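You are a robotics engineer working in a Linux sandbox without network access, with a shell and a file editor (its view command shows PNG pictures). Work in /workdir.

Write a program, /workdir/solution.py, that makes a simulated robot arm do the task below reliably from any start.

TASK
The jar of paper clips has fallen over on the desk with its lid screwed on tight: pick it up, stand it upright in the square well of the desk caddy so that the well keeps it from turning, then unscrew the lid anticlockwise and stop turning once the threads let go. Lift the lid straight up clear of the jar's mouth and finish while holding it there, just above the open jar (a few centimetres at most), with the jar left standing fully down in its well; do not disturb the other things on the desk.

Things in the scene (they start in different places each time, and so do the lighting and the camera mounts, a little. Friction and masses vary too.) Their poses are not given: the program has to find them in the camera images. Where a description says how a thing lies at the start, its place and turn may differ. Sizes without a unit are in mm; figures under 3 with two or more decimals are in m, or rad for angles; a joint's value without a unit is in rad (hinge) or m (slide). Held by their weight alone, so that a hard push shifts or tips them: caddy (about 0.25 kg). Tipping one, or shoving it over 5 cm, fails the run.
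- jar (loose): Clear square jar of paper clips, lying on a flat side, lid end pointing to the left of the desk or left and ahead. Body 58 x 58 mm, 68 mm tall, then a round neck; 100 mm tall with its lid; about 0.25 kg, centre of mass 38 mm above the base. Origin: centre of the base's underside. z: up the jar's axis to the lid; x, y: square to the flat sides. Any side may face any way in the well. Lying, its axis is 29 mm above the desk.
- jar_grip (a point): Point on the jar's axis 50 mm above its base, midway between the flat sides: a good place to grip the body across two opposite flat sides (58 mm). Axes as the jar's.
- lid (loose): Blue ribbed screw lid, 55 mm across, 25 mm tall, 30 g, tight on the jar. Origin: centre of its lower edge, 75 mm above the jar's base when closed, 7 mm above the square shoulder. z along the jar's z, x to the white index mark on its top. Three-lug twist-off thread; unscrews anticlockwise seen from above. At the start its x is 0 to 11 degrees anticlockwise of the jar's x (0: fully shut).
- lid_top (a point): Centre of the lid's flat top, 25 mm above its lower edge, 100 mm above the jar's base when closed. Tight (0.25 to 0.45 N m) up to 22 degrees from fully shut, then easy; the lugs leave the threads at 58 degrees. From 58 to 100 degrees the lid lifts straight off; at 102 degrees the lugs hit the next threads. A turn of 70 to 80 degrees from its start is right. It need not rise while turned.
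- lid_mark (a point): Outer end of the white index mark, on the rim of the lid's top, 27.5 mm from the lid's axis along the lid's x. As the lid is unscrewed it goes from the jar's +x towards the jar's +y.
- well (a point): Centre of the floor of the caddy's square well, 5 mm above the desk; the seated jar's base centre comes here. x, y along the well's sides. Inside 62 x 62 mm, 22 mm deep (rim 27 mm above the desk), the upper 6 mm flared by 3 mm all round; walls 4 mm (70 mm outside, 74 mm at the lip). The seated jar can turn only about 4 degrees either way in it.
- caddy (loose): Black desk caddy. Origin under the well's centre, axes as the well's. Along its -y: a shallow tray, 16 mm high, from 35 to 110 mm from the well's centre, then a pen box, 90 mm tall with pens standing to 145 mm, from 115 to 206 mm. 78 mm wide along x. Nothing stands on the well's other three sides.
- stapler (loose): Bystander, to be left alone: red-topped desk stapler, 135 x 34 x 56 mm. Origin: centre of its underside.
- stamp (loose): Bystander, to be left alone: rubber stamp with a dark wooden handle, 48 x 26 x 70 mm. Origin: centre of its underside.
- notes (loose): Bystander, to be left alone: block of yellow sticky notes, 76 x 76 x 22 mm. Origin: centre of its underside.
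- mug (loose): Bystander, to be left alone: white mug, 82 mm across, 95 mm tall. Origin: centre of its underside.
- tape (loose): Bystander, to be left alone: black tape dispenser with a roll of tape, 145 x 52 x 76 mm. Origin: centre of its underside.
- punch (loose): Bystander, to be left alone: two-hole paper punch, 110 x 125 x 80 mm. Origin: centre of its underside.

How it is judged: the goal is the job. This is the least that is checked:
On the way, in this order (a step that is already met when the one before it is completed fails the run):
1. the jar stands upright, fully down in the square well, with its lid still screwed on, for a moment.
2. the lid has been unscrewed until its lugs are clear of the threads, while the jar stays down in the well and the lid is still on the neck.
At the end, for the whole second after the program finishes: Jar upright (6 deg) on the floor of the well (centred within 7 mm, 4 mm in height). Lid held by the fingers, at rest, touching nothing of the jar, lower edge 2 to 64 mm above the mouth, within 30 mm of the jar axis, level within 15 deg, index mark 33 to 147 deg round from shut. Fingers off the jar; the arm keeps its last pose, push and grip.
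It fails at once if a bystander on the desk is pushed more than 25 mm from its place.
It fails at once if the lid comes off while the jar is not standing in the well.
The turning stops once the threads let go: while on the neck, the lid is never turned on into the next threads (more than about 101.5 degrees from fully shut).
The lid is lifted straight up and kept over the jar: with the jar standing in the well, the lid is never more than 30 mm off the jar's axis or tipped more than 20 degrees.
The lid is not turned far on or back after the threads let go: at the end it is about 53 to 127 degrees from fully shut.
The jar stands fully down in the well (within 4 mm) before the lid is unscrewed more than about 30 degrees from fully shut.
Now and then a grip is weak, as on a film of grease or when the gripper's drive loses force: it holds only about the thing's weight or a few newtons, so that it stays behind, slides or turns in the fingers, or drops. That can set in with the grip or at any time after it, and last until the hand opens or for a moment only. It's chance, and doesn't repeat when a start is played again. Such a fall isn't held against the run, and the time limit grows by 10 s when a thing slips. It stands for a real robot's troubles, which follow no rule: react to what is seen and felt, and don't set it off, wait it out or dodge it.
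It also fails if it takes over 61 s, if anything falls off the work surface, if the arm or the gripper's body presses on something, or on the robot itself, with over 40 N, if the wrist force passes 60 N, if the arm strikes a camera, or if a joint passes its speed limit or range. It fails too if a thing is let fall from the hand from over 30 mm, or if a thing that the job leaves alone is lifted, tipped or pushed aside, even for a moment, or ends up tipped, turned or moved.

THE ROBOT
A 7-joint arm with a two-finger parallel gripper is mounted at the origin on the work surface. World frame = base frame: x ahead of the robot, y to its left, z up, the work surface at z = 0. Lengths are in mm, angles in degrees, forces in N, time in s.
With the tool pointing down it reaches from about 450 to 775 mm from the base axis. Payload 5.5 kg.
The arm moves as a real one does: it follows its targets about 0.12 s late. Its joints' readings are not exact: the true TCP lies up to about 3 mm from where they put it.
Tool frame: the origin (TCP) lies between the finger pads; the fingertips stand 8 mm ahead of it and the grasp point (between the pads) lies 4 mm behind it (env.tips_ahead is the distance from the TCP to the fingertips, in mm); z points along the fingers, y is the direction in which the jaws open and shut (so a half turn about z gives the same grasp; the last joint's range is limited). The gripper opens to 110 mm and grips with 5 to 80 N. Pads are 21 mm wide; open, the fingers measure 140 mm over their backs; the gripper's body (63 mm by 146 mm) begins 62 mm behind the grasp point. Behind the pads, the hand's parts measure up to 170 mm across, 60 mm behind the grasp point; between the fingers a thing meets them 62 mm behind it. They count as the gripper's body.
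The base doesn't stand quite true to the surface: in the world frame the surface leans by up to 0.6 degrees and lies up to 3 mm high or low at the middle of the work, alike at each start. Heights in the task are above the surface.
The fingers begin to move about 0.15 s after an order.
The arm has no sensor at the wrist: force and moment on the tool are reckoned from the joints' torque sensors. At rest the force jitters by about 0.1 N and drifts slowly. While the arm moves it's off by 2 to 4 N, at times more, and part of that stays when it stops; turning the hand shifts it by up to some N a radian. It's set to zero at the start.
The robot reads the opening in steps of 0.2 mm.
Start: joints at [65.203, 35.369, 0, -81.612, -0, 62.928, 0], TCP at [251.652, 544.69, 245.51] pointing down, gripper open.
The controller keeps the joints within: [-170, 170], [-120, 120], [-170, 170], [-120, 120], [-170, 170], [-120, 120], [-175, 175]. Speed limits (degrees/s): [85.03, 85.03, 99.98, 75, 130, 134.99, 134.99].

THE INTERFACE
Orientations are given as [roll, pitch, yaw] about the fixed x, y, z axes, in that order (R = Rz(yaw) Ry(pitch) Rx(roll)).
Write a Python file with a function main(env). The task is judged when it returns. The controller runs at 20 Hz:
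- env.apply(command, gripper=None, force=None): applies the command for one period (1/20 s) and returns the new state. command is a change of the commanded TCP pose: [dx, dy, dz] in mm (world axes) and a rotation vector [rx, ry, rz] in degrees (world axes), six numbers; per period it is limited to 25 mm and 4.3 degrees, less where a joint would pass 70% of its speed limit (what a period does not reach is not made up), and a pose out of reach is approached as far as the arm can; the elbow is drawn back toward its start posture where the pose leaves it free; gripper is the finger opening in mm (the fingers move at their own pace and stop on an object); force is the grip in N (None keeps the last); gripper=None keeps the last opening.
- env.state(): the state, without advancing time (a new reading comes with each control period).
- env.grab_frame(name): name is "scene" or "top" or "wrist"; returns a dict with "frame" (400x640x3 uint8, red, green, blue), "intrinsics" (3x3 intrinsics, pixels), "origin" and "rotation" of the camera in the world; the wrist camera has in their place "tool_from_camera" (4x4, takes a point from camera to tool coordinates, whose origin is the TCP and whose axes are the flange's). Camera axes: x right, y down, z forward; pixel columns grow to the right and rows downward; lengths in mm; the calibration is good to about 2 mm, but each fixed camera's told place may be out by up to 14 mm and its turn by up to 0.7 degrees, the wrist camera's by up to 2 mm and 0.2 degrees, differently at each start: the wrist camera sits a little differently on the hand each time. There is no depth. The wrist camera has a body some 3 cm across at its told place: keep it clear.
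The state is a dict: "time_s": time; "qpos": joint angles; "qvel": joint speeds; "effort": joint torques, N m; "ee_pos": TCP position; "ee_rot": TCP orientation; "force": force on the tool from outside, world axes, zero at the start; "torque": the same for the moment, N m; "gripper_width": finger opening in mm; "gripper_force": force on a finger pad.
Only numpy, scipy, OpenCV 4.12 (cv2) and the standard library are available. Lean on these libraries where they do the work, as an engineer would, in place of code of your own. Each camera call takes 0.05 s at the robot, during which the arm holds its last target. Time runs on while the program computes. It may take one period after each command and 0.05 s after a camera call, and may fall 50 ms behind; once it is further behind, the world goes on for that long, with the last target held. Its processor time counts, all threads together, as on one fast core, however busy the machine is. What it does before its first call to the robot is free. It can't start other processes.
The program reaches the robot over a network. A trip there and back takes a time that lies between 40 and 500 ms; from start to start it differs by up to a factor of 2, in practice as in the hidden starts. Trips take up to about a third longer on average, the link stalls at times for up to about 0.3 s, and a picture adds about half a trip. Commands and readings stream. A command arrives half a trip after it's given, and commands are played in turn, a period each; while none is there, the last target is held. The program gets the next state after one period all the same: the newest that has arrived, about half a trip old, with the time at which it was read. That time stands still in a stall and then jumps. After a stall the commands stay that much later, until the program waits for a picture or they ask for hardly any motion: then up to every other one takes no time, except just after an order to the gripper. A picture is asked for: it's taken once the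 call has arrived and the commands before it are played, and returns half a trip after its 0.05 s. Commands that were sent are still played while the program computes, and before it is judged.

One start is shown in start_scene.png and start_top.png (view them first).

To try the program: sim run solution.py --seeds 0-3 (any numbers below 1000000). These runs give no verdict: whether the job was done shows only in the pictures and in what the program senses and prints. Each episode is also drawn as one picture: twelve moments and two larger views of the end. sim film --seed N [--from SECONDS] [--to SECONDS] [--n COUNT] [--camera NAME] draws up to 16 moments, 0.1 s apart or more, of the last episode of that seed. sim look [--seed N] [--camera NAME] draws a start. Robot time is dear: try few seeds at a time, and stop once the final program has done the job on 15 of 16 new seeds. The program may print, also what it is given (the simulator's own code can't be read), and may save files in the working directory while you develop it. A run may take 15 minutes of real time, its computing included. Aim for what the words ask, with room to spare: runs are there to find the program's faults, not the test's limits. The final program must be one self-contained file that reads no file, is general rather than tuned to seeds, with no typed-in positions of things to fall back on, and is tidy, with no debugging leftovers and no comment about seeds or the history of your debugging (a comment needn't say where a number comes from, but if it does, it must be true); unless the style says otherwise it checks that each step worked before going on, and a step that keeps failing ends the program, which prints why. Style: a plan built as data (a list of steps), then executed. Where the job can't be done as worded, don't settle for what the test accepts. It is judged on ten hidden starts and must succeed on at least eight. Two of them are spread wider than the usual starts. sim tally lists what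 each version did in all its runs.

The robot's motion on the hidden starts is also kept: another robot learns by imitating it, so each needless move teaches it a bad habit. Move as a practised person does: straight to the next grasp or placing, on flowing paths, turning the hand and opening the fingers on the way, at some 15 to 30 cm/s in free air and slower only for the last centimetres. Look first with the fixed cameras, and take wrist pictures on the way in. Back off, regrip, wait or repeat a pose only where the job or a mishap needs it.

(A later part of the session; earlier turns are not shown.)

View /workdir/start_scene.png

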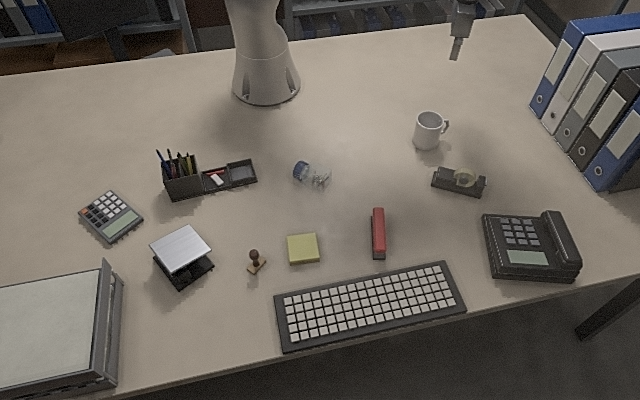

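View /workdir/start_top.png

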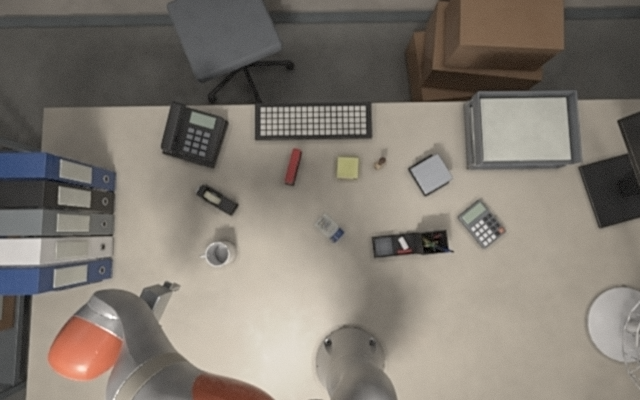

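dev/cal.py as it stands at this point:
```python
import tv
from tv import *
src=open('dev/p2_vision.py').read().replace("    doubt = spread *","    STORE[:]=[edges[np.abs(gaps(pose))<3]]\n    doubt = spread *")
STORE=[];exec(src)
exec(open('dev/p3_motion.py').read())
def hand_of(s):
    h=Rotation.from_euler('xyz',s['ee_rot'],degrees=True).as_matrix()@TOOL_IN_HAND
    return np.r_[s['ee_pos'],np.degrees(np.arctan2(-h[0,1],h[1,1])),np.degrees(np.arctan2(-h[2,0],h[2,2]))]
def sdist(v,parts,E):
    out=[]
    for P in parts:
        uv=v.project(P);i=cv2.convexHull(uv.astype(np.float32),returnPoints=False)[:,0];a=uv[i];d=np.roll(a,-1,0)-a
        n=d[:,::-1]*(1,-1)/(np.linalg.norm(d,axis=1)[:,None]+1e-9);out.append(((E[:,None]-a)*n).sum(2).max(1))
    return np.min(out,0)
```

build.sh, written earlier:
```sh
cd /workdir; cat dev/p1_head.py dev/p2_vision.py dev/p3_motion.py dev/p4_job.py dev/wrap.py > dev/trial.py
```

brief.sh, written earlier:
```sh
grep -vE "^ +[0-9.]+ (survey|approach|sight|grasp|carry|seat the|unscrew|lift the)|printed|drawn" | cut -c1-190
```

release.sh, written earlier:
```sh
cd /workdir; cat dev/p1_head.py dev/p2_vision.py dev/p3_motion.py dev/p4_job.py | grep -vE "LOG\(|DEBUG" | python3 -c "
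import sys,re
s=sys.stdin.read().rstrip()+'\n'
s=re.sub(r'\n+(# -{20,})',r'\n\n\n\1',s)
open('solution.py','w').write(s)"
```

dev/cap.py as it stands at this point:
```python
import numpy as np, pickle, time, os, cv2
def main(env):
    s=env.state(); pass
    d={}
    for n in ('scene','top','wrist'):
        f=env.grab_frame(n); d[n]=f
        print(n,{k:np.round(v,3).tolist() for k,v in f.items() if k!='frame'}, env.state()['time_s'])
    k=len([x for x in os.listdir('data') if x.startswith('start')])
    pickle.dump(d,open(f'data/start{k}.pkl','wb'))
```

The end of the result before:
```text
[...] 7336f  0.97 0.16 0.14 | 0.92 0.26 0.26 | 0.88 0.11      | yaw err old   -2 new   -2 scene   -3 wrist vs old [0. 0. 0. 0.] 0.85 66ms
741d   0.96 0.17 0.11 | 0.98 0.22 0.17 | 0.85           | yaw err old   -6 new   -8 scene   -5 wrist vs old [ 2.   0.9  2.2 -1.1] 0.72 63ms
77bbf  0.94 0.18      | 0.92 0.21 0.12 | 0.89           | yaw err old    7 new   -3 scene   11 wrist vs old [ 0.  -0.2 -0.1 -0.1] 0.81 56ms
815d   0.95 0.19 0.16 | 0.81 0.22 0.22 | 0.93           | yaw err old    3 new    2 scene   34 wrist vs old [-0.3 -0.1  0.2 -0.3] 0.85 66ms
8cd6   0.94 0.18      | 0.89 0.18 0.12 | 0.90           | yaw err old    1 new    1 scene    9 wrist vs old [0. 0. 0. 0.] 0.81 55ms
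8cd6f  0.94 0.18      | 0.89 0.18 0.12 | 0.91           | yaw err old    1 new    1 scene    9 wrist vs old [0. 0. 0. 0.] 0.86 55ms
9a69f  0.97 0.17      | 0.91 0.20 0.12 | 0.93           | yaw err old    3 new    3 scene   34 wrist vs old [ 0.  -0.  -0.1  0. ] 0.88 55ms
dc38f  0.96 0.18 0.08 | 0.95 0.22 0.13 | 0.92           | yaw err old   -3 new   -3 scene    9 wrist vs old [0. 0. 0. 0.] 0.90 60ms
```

```bash
cd /workdir; cat > dev/z.py <<'E'
import cal
from cal import *
import sys,types,glob
sys.modules['program']=types.ModuleType('program');sys.modules['program'].Grip=namedtuple('Grip','base lean')
ims=[]
for tag in ('2458','741d','2b19'):
    log,pics,notes=pickle.load(open(f'data/run_{tag}.pkl','rb'));c=[a for _,n,a in notes if a[0]=='survey'][0][2]
    v=wrist(*pics[2][1:3]);h=hand_of(pics[2][2]);fg=[placed(h,f) for f in fingers(82)]
    for d in (6,3,-4,0):
        f=fit_jar(v,find_jar(v,d,c),(6,6,3,8,0),(10,5,3),fg);print(tag,d,*f)
    k=3;im=cv2.resize(pics[2][1]['frame'][...,::-1],None,fx=k,fy=k,interpolation=cv2.INTER_CUBIC);draw(im,v,[placed(f.pose,p) for p in (LID,BODY)],(0,255,0),k)
    for e in STORE[0]: cv2.circle(im,tuple(((e+.5)*k).astype(int)),2,(0,0,255),-1)
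    ims.append(im[20*k:340*k,230*k:440*k])
cv2.imwrite('pics/e.png',np.hstack(ims))
E
python3 dev/z.py
```

View /workdir/pics/e.png

```text
2458 6 [523.9  53.6  24.4 219.5  90. ] 0.8353658536585366 0.6126625389620967 0.10062987195513687
2458 3 [523.8  53.6  24.5 219.5  90. ] 0.8373493975903614 0.585062531991294 0.10384365270808053
2458 -4 [523.8  53.5  24.5 219.5  90. ] 0.8421052631578947 0.5794137944109627 0.10618845194676284
2458 0 [524.   53.6  24.3 219.4  90. ] 0.8273809523809523 0.5814287723272137 0.11091733661754723
741d 6 [537.2 142.7  31.5 320.1  90. ] 0.4431818181818182 0.25687993152297034 0.2824856510893625
741d 3 [535.3 140.6  31.5 321.7  90. ] 0.6685393258426966 0.4383321036107953 0.15747033305627808
741d -4 [535.  140.   30.8 322.2  90. ] 0.7747252747252747 0.5411742274323168 0.1316961682362614
741d 0 [535.2 140.4  30.6 321.9  90. ] 0.7150837988826816 0.4808236622525315 0.1452661557732006
2b19 6 [455.4 149.5  29.4  65.6  90. ] 0.7413793103448276 0.49193762132876195 0.13559319410625717
2b19 3 [455.3 149.5  29.4  65.5  90. ] 0.7085714285714285 0.4973937764223122 0.13834680598788307
2b19 -4 [455.4 149.5  29.3  65.5  90. ] 0.7318435754189944 0.4942620093218668 0.134502074939099
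2b19 0 [455.3 149.6  29.4  65.5  90. ] 0.7191011235955056 0.47488739647048556 0.1402415726138757
```

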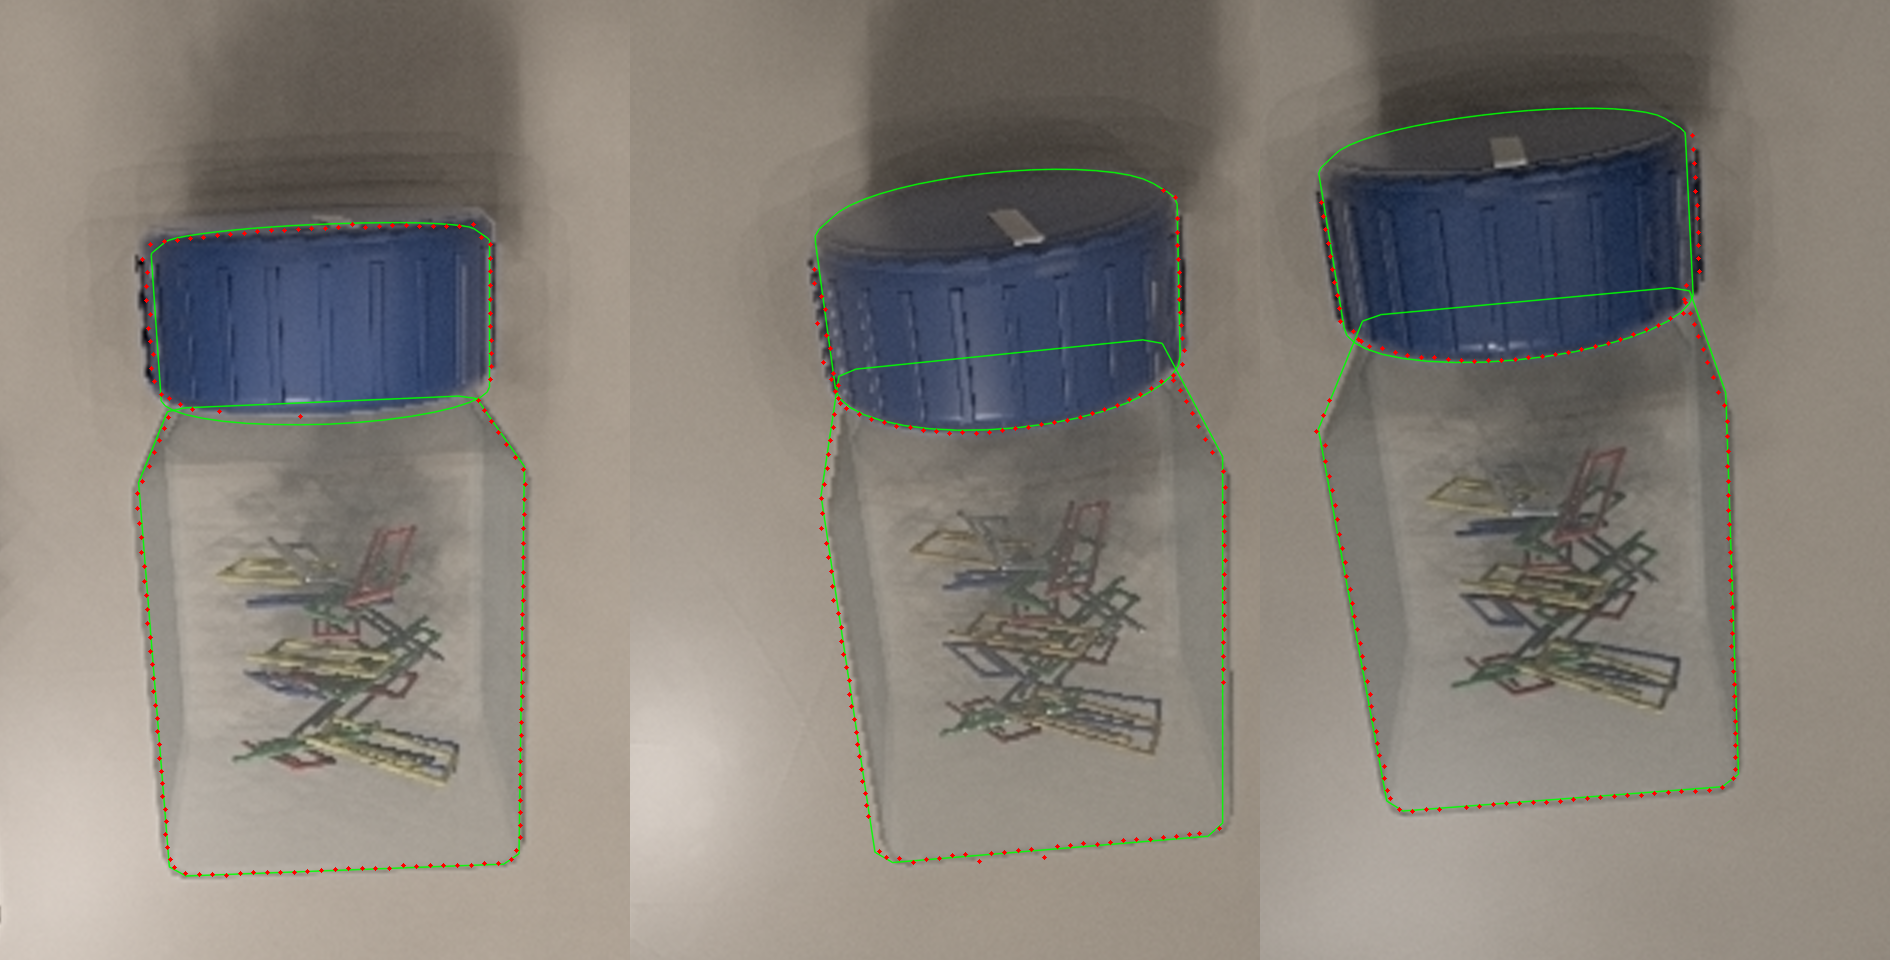

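```bash
cd /workdir; cat > dev/z2.py <<'E'
import cal
from cal import *
import sys,types,glob
sys.modules['program']=types.ModuleType('program');sys.modules['program'].Grip=namedtuple('Grip','base lean')
R=[]
for fn in sorted(glob.glob('data/run_*.pkl')):
    if '4ed0' in fn: continue
    log,pics,notes=pickle.load(open(fn,'rb'));c=[a for _,n,a in notes if a[0]=='survey'][0][2]
    v=wrist(*pics[2][1:3]);h=hand_of(pics[2][2]);fg=[placed(h,f) for f in fingers(82)]
    f=fit_jar(v,find_jar(v,0,c),(6,6,3,8,0),(10,5,3),fg)
    g=fit_jar(v,f.pose,(6,6,3,8,0),(6,4,3),fg+[placed(f.pose,ring(27,LID_TOP))])
    k=fit_jar(v,f.pose,(6,6,3,8,0),(6,4,3),fg)
    print('%-6s'%fn[9:-4],'tilt %2.0f'%h[4],f.pose[:3],'%.2f'%f.support,'hid',(g.pose-f.pose)[:4],'%.2f'%g.support,'again',(k.pose-f.pose)[:4]);R.append((f.pose[2],g.pose[2],k.pose[2]))
print(np.mean(R,0),np.std(R,0),np.min(R,0),np.max(R,0))
E
python3 dev/z2.py
```

```text
11be   tilt 24 [452.  283.1  28.4] 0.85 hid [0.9 0.  0.4 0. ] 0.77 again [ 0.1 -0.   0.1  0. ]
1568f  tilt 12 [505.  279.9  30.3] 0.78 hid [ 0.3  0.2 -0.6 -0.1] 0.89 again [ 0.3  0.  -0.3 -0.2]
1759f  tilt 27 [634.1 129.6  29.5] 0.90 hid [-0.5  0.2  0.3 -0.1] 0.88 again [-0.  0.  0.  0.]
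1d63   tilt 24 [438.5 194.7  32.7] 0.88 hid [-0.5 -1.1 -1.4  0.6] 0.89 again [ 0.  0.  0. -0.]
2458   tilt -0 [524.   53.6  24.3] 0.83 hid [-1.3 -1.   2.1  0.2] 0.93 again [-0.2 -0.2  0.4  0.1]
2a81   tilt 24 [431.1 372.3  29.8] 0.86 hid [-0.1  0.3 -0.2  0. ] 0.86 again [0. 0. 0. 0.]
2b19   tilt  9 [455.3 149.6  29.4] 0.72 hid [ 0.1 -0.1 -0.1  0.1] 0.88 again [ 0.1 -0.1 -0.1  0.1]
348e   tilt 27 [575.7  88.5  29.7] 0.94 hid [-0.6  0.6  0.6  0.1] 0.96 again [-0. -0.  0. -0.]
3ee4   tilt -0 [564.7 186.6  29.9] 0.92 hid [ 0.9  0.1 -0.8 -0.1] 0.79 again [0.1 0.  0.2 0. ]
403c   tilt 24 [503.9 141.   29.9] 0.88 hid [-0.3  0.6 -0.6  0.1] 0.84 again [-0.1  0.2 -0.2 -0. ]
5354   tilt 12 [506.  217.7  31. ] 0.97 hid [ 0.4 -0.3 -0.7 -0.3] 0.92 again [ 0.1 -0.2 -0.2 -0.2]
548a   tilt 27 [541.3  26.4  28.6] 0.91 hid [ 0.1 -0.2 -0.1 -0. ] 0.95 again [ 0.3 -0.2 -0.2  0.2]
56b2   tilt 21 [499.8 307.5  30.5] 0.95 hid [0.7 0.2 0.9 0.1] 0.93 again [-0.  -0.  -0.1 -0. ]
6440f  tilt 24 [672.2 225.2  28.9] 0.94 hid [ 0.3 -0.1 -0.2  0. ] 0.92 again [-0.2 -0.1  0.2 -0.1]
7336f  tilt 18 [585.3  96.6  27.3] 0.85 hid [-0.2  0.4 -0.5 -0.1] 0.92 again [-0.   0.1 -0.1 -0.1]
741d   tilt  9 [535.2 140.4  30.6] 0.72 hid [-2.1 -0.7 -2.2  1. ] 0.89 again [-2.1 -0.8 -2.1  1. ]
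77bbf  tilt 18 [588.2 312.5  30.5] 0.81 hid [ 0.9 -0.2 -0.9  0. ] 0.90 again [-0.3 -0.1  0.3 -0.1]
815d   tilt 15 [467.9 315.4  31.6] 0.85 hid [-1.5  0.1  1.4 -0.1] 0.86 again [-0.1  0.   0.1 -0. ]
8cd6   tilt -0 [559.7 270.   30.4] 0.81 hid [-1.1 -0.9  2.3 -0.5] 0.92 again [ 0.  -0.1 -0.  -0.1]
8cd6f  tilt 15 [559.  269.1  31.6] 0.86 hid [-0.4 -0.1  0.5  0.2] 0.90 again [ 0.   0.1 -0.1  0.1]
9a69f  tilt 18 [481.6 283.5  33.4] 0.88 hid [-0.2  0.1  0.1  0.1] 0.91 again [-0.2 -0.1  0.3 -0.1]
dc38f  tilt 21 [472.9 249.6  29.9] 0.90 hid [ 0.  -0.1 -0.  -0. ] 0.94 again [ 0.  -0.   0.   0.1]
[29.9 29.9 29.9] [1.8 1.8 1.8] [24.3 26.4 24.7] [33.4 33.4 33.7]
```

```bash
cd /workdir; sed -i 's/abs(fit.pose\[2\] - self.desk) < 9/abs(fit.pose[2] - self.desk) < 13/' dev/p4_job.py; sh dev/build.sh; sh dev/release.sh; awk 'length>120{print FILENAME": "FNR": "length}' solution.py; sim run dev/trial.py --seeds 406 | sh dev/brief.sh; sim tally | tail -2; cp $(ls -t pics/film*_406.png | head -1) pics/f.png
```

View /workdir/pics/f.png

```text
seed 406: ran (19.5 s, 0.92 s of it while the program computed)
  peaks (forces smoothed over 0.04 s; joint_speed as a share of its limit): {'wrist_N': 22.59, 'joint_speed': 0.61}
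     0.21 route [  55.  -143.1   67.9  -96.4  210. ] {'cost': 17.9, 'T': 8.5, 'room': 9.7, 'gap': 7.0, 'n': 216.0, 'm': 18.0}
     3.92 jar [524.   53.7  24.2 219.4  90. ] 0.82 0.6 0.11
     3.92 route [  55.  -140.6   66.4  -96.4  210. ] {'cost': 15.3, 'T': 5.9, 'room': 12.8, 'gap': 8.0, 'n': 108.0, 'm': 20.0}
    10.53 held [583.9 101.9  73.7 -96.4  30.3] 0.95 0.71 0.03 [-1.3  4.4  6.  -0.  -0. ] [-0.  -0.1 -0.1 -0.  -0.1] 0.93
    10.53 tilt [-1.3  4.4  6.  -0.  -0. ] 0.95
    10.53 caddy [567.2 -64.5  -4.8  -6.4  -0. ] [565.1 -67.1   2.3  -9.3  -0. ] 0.97 0.92 0.13
    12.93 seat True [ 0.2 -0.1  0.3 -0.  -0.1] [-0.3  3.2 23.4] [0. 0. 0.]
    15.10 lid [565.3 -68.6  93.6 -99.3  -0. ] [564.5 -67.2   8.6 -99.3  -0. ] 0.67 [565.8 -67.3   2.6  -9.3  -0. ] 0.99 0.74 2.97
    15.10 turned 0.95 [-1.3 -1.   1. ] 90.95
    16.98 lid [566.7 -67.7  93.7 -20.4  -0. ] [564.5 -68.    8.  -20.4  -0. ] 0.83 [567.3 -67.5   2.6  -8.7  -0. ] 0.98 0.88 0.08
    16.98 turned 79.31 [-1.9 -1.   0.4] 169.31
    18.11 lid [566.7 -67.8 135.5 -20.3  -0. ] [564.4 -68.1  49.9 -20.3  -0. ] 0.88 [567.2 -67.5   2.6  -9.1  -0. ] 0.98 0.9 0.08
    18.11 turned 78.83 [-2.1 -1.1  0.4] 168.83
    18.11 body 0.25 1.0
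    Done: the lid is held above the open jar, 79 degrees from shut.
    TAG 2458
1 run
version 29, dev/trial.py: 1 runs, on seeds 406; peak wrist force 23 N, highest fall 1 mm, largest shift of a thing to be left alone 0 mm
The program as it stands hasn't run.
```

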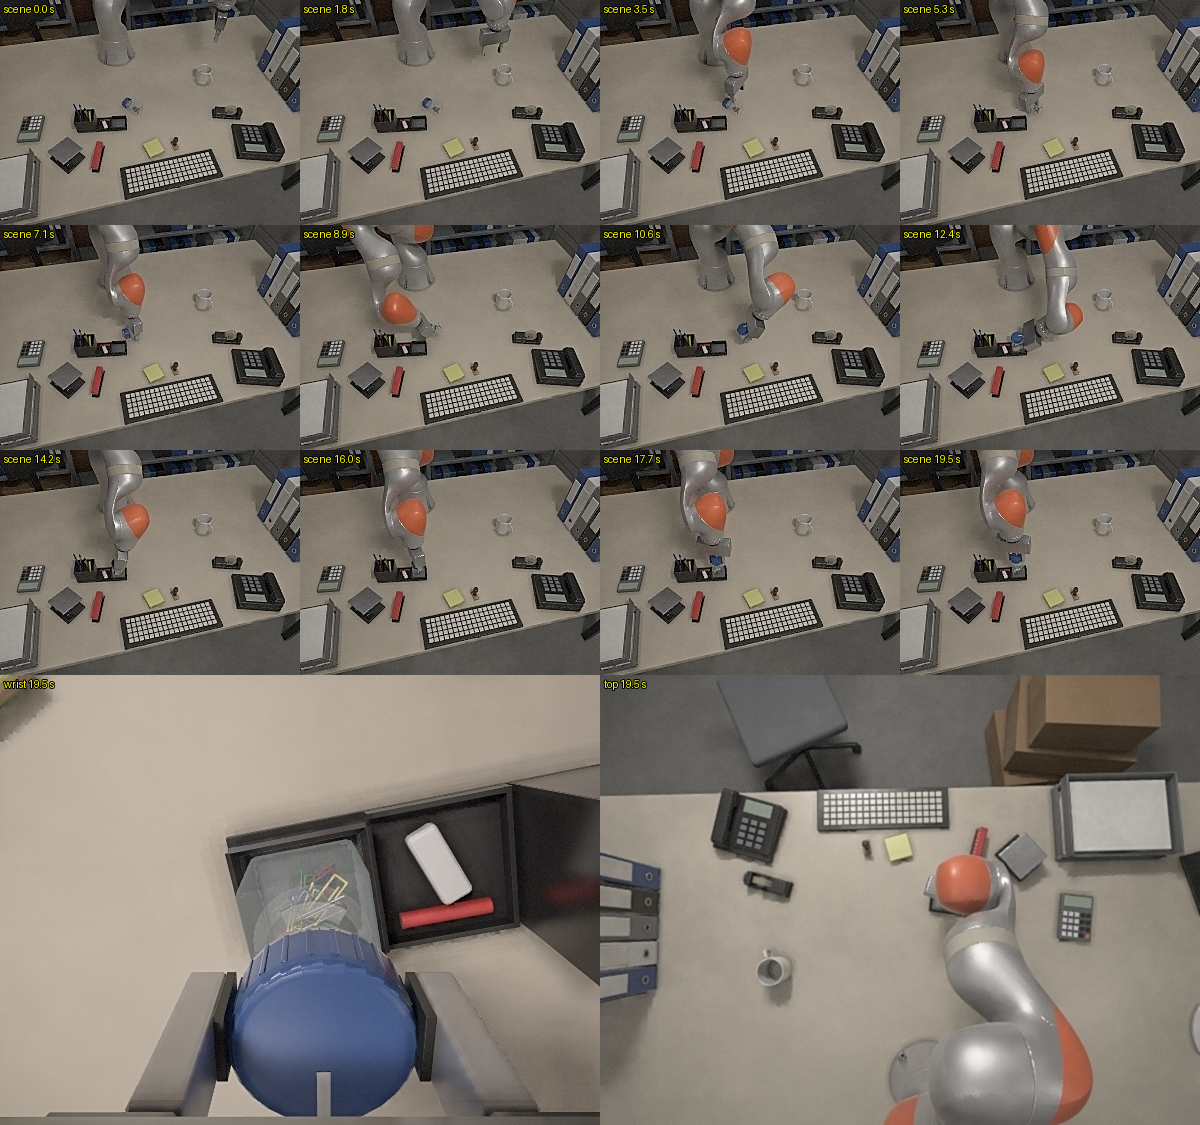

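```bash
cd /workdir; time sim look --seed 1000 --camera top; sim look --seed 1000 --camera scene; ls -t pics | head -3; python3 -c "
import cv2,glob,os
for f in sorted(glob.glob('pics/*'),key=os.path.getmtime)[-2:]: print(f,cv2.imread(f).shape)"
```

```text
picture: /workdir/pics/look_3.png
picture: /workdir/pics/look_4.png
look_4.png
look_3.png
f.png
pics/look_3.png (400, 640, 3)
pics/look_4.png (400, 640, 3)

real	0m2.045s
user	0m0.025s
sys	0m0.008s
```

```bash
cd /workdir; mkdir -p data/looks; for s in $(seq 1000 1059); do for c in top scene; do f=$(sim look --seed $s --camera $c | sed 's/picture: //'); mv $f data/looks/${s}_$c.png; done; done; ls data/looks | wc -l
cat > dev/many.py <<'E'
import cal
from cal import *
import sys,glob
D=[pickle.load(open(f'data/start{k}.pkl','rb')) for k in range(12)]
def shot(s,c):
    f=dict(D[0][c]);f['frame']=cv2.imread(f'data/looks/{s}_{c}.png')[...,::-1].copy();f['origin']=np.mean([d[c]['origin'] for d in D],0)
    f['rotation']=Rotation.from_euler('xyz',[d[c]['rotation'] for d in D],degrees=True).mean().as_euler('xyz',degrees=True);return f
print({c:(np.std([d[c]['origin'] for d in D],0),np.std([d[c]['intrinsics'][0][0] for d in D])) for c in('top','scene')})
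class E:
    def state(s): return dict(time_s=0,qpos=np.array([65.203,35.369,0,-81.612,0,62.928,0]),ee_pos=np.array([251.652,544.69,245.51]),ee_rot=[180,.092,-114.798])
arm=Arm(E());out=[]
for s in range(1000,1060):
    ft=shot(s,'top');top,sc=fixed(ft),fixed(shot(s,'scene'));im=ft['frame'][...,::-1].copy();im=cv2.resize(im,None,fx=1,fy=1)
    try:
        c=find_caddy(top,sc);draw(im,top,[placed(c,p) for p in CADDY[2::2]],(0,255,0))
        j=find_jar(top,0,c)
        if j is None: print(s,'no jar from top');j=find_jar(sc,0,c)
        j=fit_jar(top,j,(8,8,0,10,0),(3,2)).pose;draw(im,top,[placed(j,p) for p in (BODY,)],(0,0,255))
        ob=Obstacles(top,j,c);r=best_route(arm,candidate_routes(j,c),j,c,ob,True)
        print(s,'r jar %.0f well %.0f'%(np.hypot(*placed(j,JAR_GRIP)[:2]),np.hypot(*c[:2])),np.array(r),'gap %.1f room %.1f'%(DEBUG['gap'],DEBUG['room']))
    except Setback as e: print(s,'FAIL',e)
    im=im[110:310,170:490];cv2.putText(im,str(s),(2,195),0,.5,(0,255,255));out.append(im)
cv2.imwrite('pics/e.png',np.vstack([np.hstack(out[i:i+6]) for i in range(0,60,6)]))
E
python3 dev/many.py
```

View /workdir/pics/e.png

```text
120
{'top': (array([15.1,  9.8, 10.2]), np.float64(5.684341886080802e-14)), 'scene': (array([12. , 11.7, 14.1]), np.float64(0.0))}
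1000 r jar 576 well 544 [ 55.   93.5   0.  -97.5 130. ] gap 20.1 room 19.0
1001 r jar 611 well 636 [ 55.  -13.4   0.  -84.5 130. ] gap 20.8 room 24.9
1002 r jar 570 well 475 [  50.  -115.2    0.   -95.9  130. ] gap 19.7 room 11.9
1003 r jar 595 well 569 [  60.  -164.6    0.   -71.7  130. ] gap 20.2 room 8.8
1004 r jar 564 well 459 [ 50.   34.2   0.  -98.1 130. ] gap 19.7 room 13.2
1005 r jar 609 well 500 [  60.   146.1    0.  -103.3  130. ] gap 20.0 room 10.3
1006 r jar 582 well 488 [ 45.  133.2   0.  -81.6 130. ] gap 20.6 room 12.6
1007 r jar 610 well 553 [ 50.  -56.1   0.  -89.2 130. ] gap 19.7 room 22.2
1008 r jar 573 well 582 [ 75.  144.1 -33.6 -99.8 130. ] gap 20.4 room 22.0
1009 r jar 524 well 423 [  50.    91.8    0.  -104.   130. ] gap 21.0 room 8.8
1010 r jar 660 well 534 [ 60.   38.5   0.  -78.8 130. ] gap 20.0 room 18.2
1011 r jar 647 well 480 [ 65.  -55.    0.  -95.6 130. ] gap 20.2 room 14.0
1012 r jar 534 well 490 [  50.     6.     0.  -101.2  130. ] gap 21.0 room 21.9
1013 r jar 504 well 447 [  50.    44.7    0.  -169.6  130. ] gap 18.7 room 17.8
1014 r jar 627 well 606 [  60.  -118.8    0.   -89.   130. ] gap 20.0 room 18.7
1015 r jar 617 well 523 [  65.  -135.7    0.   -90.   130. ] gap 20.2 room 15.9
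1016 r jar 466 well 534 [ 45.   20.4   0.  -95.3 210. ] gap 20.6 room 9.6
1017 r jar 667 well 643 [  60.  -108.    56.1 -104.6  210. ] gap -1.1 room 32.2
1018 r jar 533 well 504 [ 45. 100.   0. -85. 130.] gap 19.6 room 11.1
1019 r jar 580 well 421 [  50.   -86.6    0.  -179.6  130. ] gap 18.7 room 10.8
1020 r jar 679 well 607 [ 50.  -30.3   0.  -82.9 130. ] gap 15.5 room 14.0
1021 r jar 466 well 440 [  65.    45.7    0.  -193.5  130. ] gap 10.0 room 7.6
1022 r jar 484 well 680 [ 50.  141.3 -48.9 -97.3 130. ] gap 21.0 room 12.7
1023 r jar 563 well 429 [  70.    -7.5    0.  -102.   130. ] gap 14.1 room 15.2
1024 r jar 542 well 492 [  50.   141.9    0.  -105.8  130. ] gap 19.7 room 17.7
1025 r jar 487 well 562 [ 50.  -77.4   0.  -78.4 130. ] gap 19.7 room 12.5
1026 r jar 455 well 578 [  50.  -171.1  102.5  -92.7  130. ] gap 19.7 room 7.8
1027 r jar 494 well 471 [  55.  -91.    0. -166.  130.] gap 18.9 room 8.5
1028 r jar 534 well 473 [ 55.  -36.5   0.  -97.4 130. ] gap 20.1 room 5.7
1029 r jar 452 well 657 [  50.   169.1  -65.4 -105.3  130. ] gap 18.4 room 7.2
1030 r jar 455 well 552 [  50.  -115.4   43.6  -82.4  130. ] gap 20.7 room 6.9
1031 r jar 630 well 605 [ 60.   49.9   0.  -96.9 130. ] gap 17.6 room 26.1
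1032 r jar 578 well 646 [ 45.  100.1   0.  -92.2 130. ] gap 19.6 room 26.4
1033 r jar 640 well 519 [ 60.   19.    0.  -87.2 130. ] gap 20.0 room 19.4
1034 r jar 540 well 472 [ 50.  -37.3   0.  -73.  210. ] gap 19.7 room 7.9
1035 r jar 547 well 565 [ 70.  169.    0.  -94.8 130. ] gap 20.5 room 9.5
1036 r jar 476 well 534 [  50.   -63.8    0.  -104.5  130. ] gap 19.7 room 16.9
1037 r jar 483 well 644 [ 40.   38.    0.  -90.1 130. ] gap 19.5 room 23.8
1038 r jar 563 well 596 [ 50.  154.1   0.  -91.  130. ] gap 19.7 room 10.2
1039 r jar 543 well 479 [  50.   -73.1    0.  -175.7  130. ] gap 18.7 room 10.8
1040 r jar 473 well 522 [ 50.   25.9   0.  -90.  130. ] gap 21.0 room 14.8
1041 r jar 660 well 529 [ 45.  108.7   0.  -77.6 130. ] gap 16.0 room 13.3
1042 r jar 557 well 494 [  50.    20.5    0.  -168.5  130. ] gap 18.7 room 20.6
1043 r jar 469 well 592 [ 45.  107.    0.  -79.1 130. ] gap 20.6 room 15.4
1044 r jar 555 well 530 [  70.  -152.     0.   -89.1  130. ] gap 21.5 room 8.8
1045 r jar 480 well 474 [  50.   134.6  -50.4 -173.5  130. ] gap 18.7 room 10.4
1046 r jar 621 well 543 [ 75.   15.6   0.  -88.6 130. ] gap 20.5 room 24.3
1047 r jar 568 well 635 [ 40.  -38.5   0.  -99.2 130. ] gap 14.3 room 33.8
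1048 r jar 503 well 604 [ 45.   73.6   0.  -77.  130. ] gap 20.6 room 23.4
1049 r jar 504 well 613 [ 45.  -20.7   0.  -74.2 210. ] gap 11.8 room 21.9
1050 r jar 689 well 609 [ 45.  138.9   0.  -77.9 210. ] gap 11.8 room 29.3
1051 r jar 650 well 591 [ 60.   40.6   0.  -97.  130. ] gap 20.0 room 23.9
1052 r jar 527 well 552 [  70.  -108.6    0.   -92.   130. ] gap 20.3 room 7.9
1053 r jar 577 well 556 [ 50.  -19.4   0.  -80.1 130. ] gap 20.7 room 24.1
1054 r jar 543 well 553 [  75.  -132.2    0.   -92.8  130. ] gap 19.7 room 10.4
1055 r jar 685 well 630 [  70.  -145.6    0.   -77.9  130. ] gap 12.4 room 33.1
1056 r jar 505 well 590 [  50.  -134.4   86.5  -93.4  130. ] gap 20.7 room 16.4
1057 r jar 476 well 452 [  50.     7.8    0.  -171.   130. ] gap 18.7 room 12.5
1058 r jar 530 well 533 [ 45.   46.8   0.  -82.7 130. ] gap 19.6 room 12.5
1059 r jar 652 well 589 [ 75.  -24.2   0.  -89.9 210. ] gap 4.0 room 28.2
```

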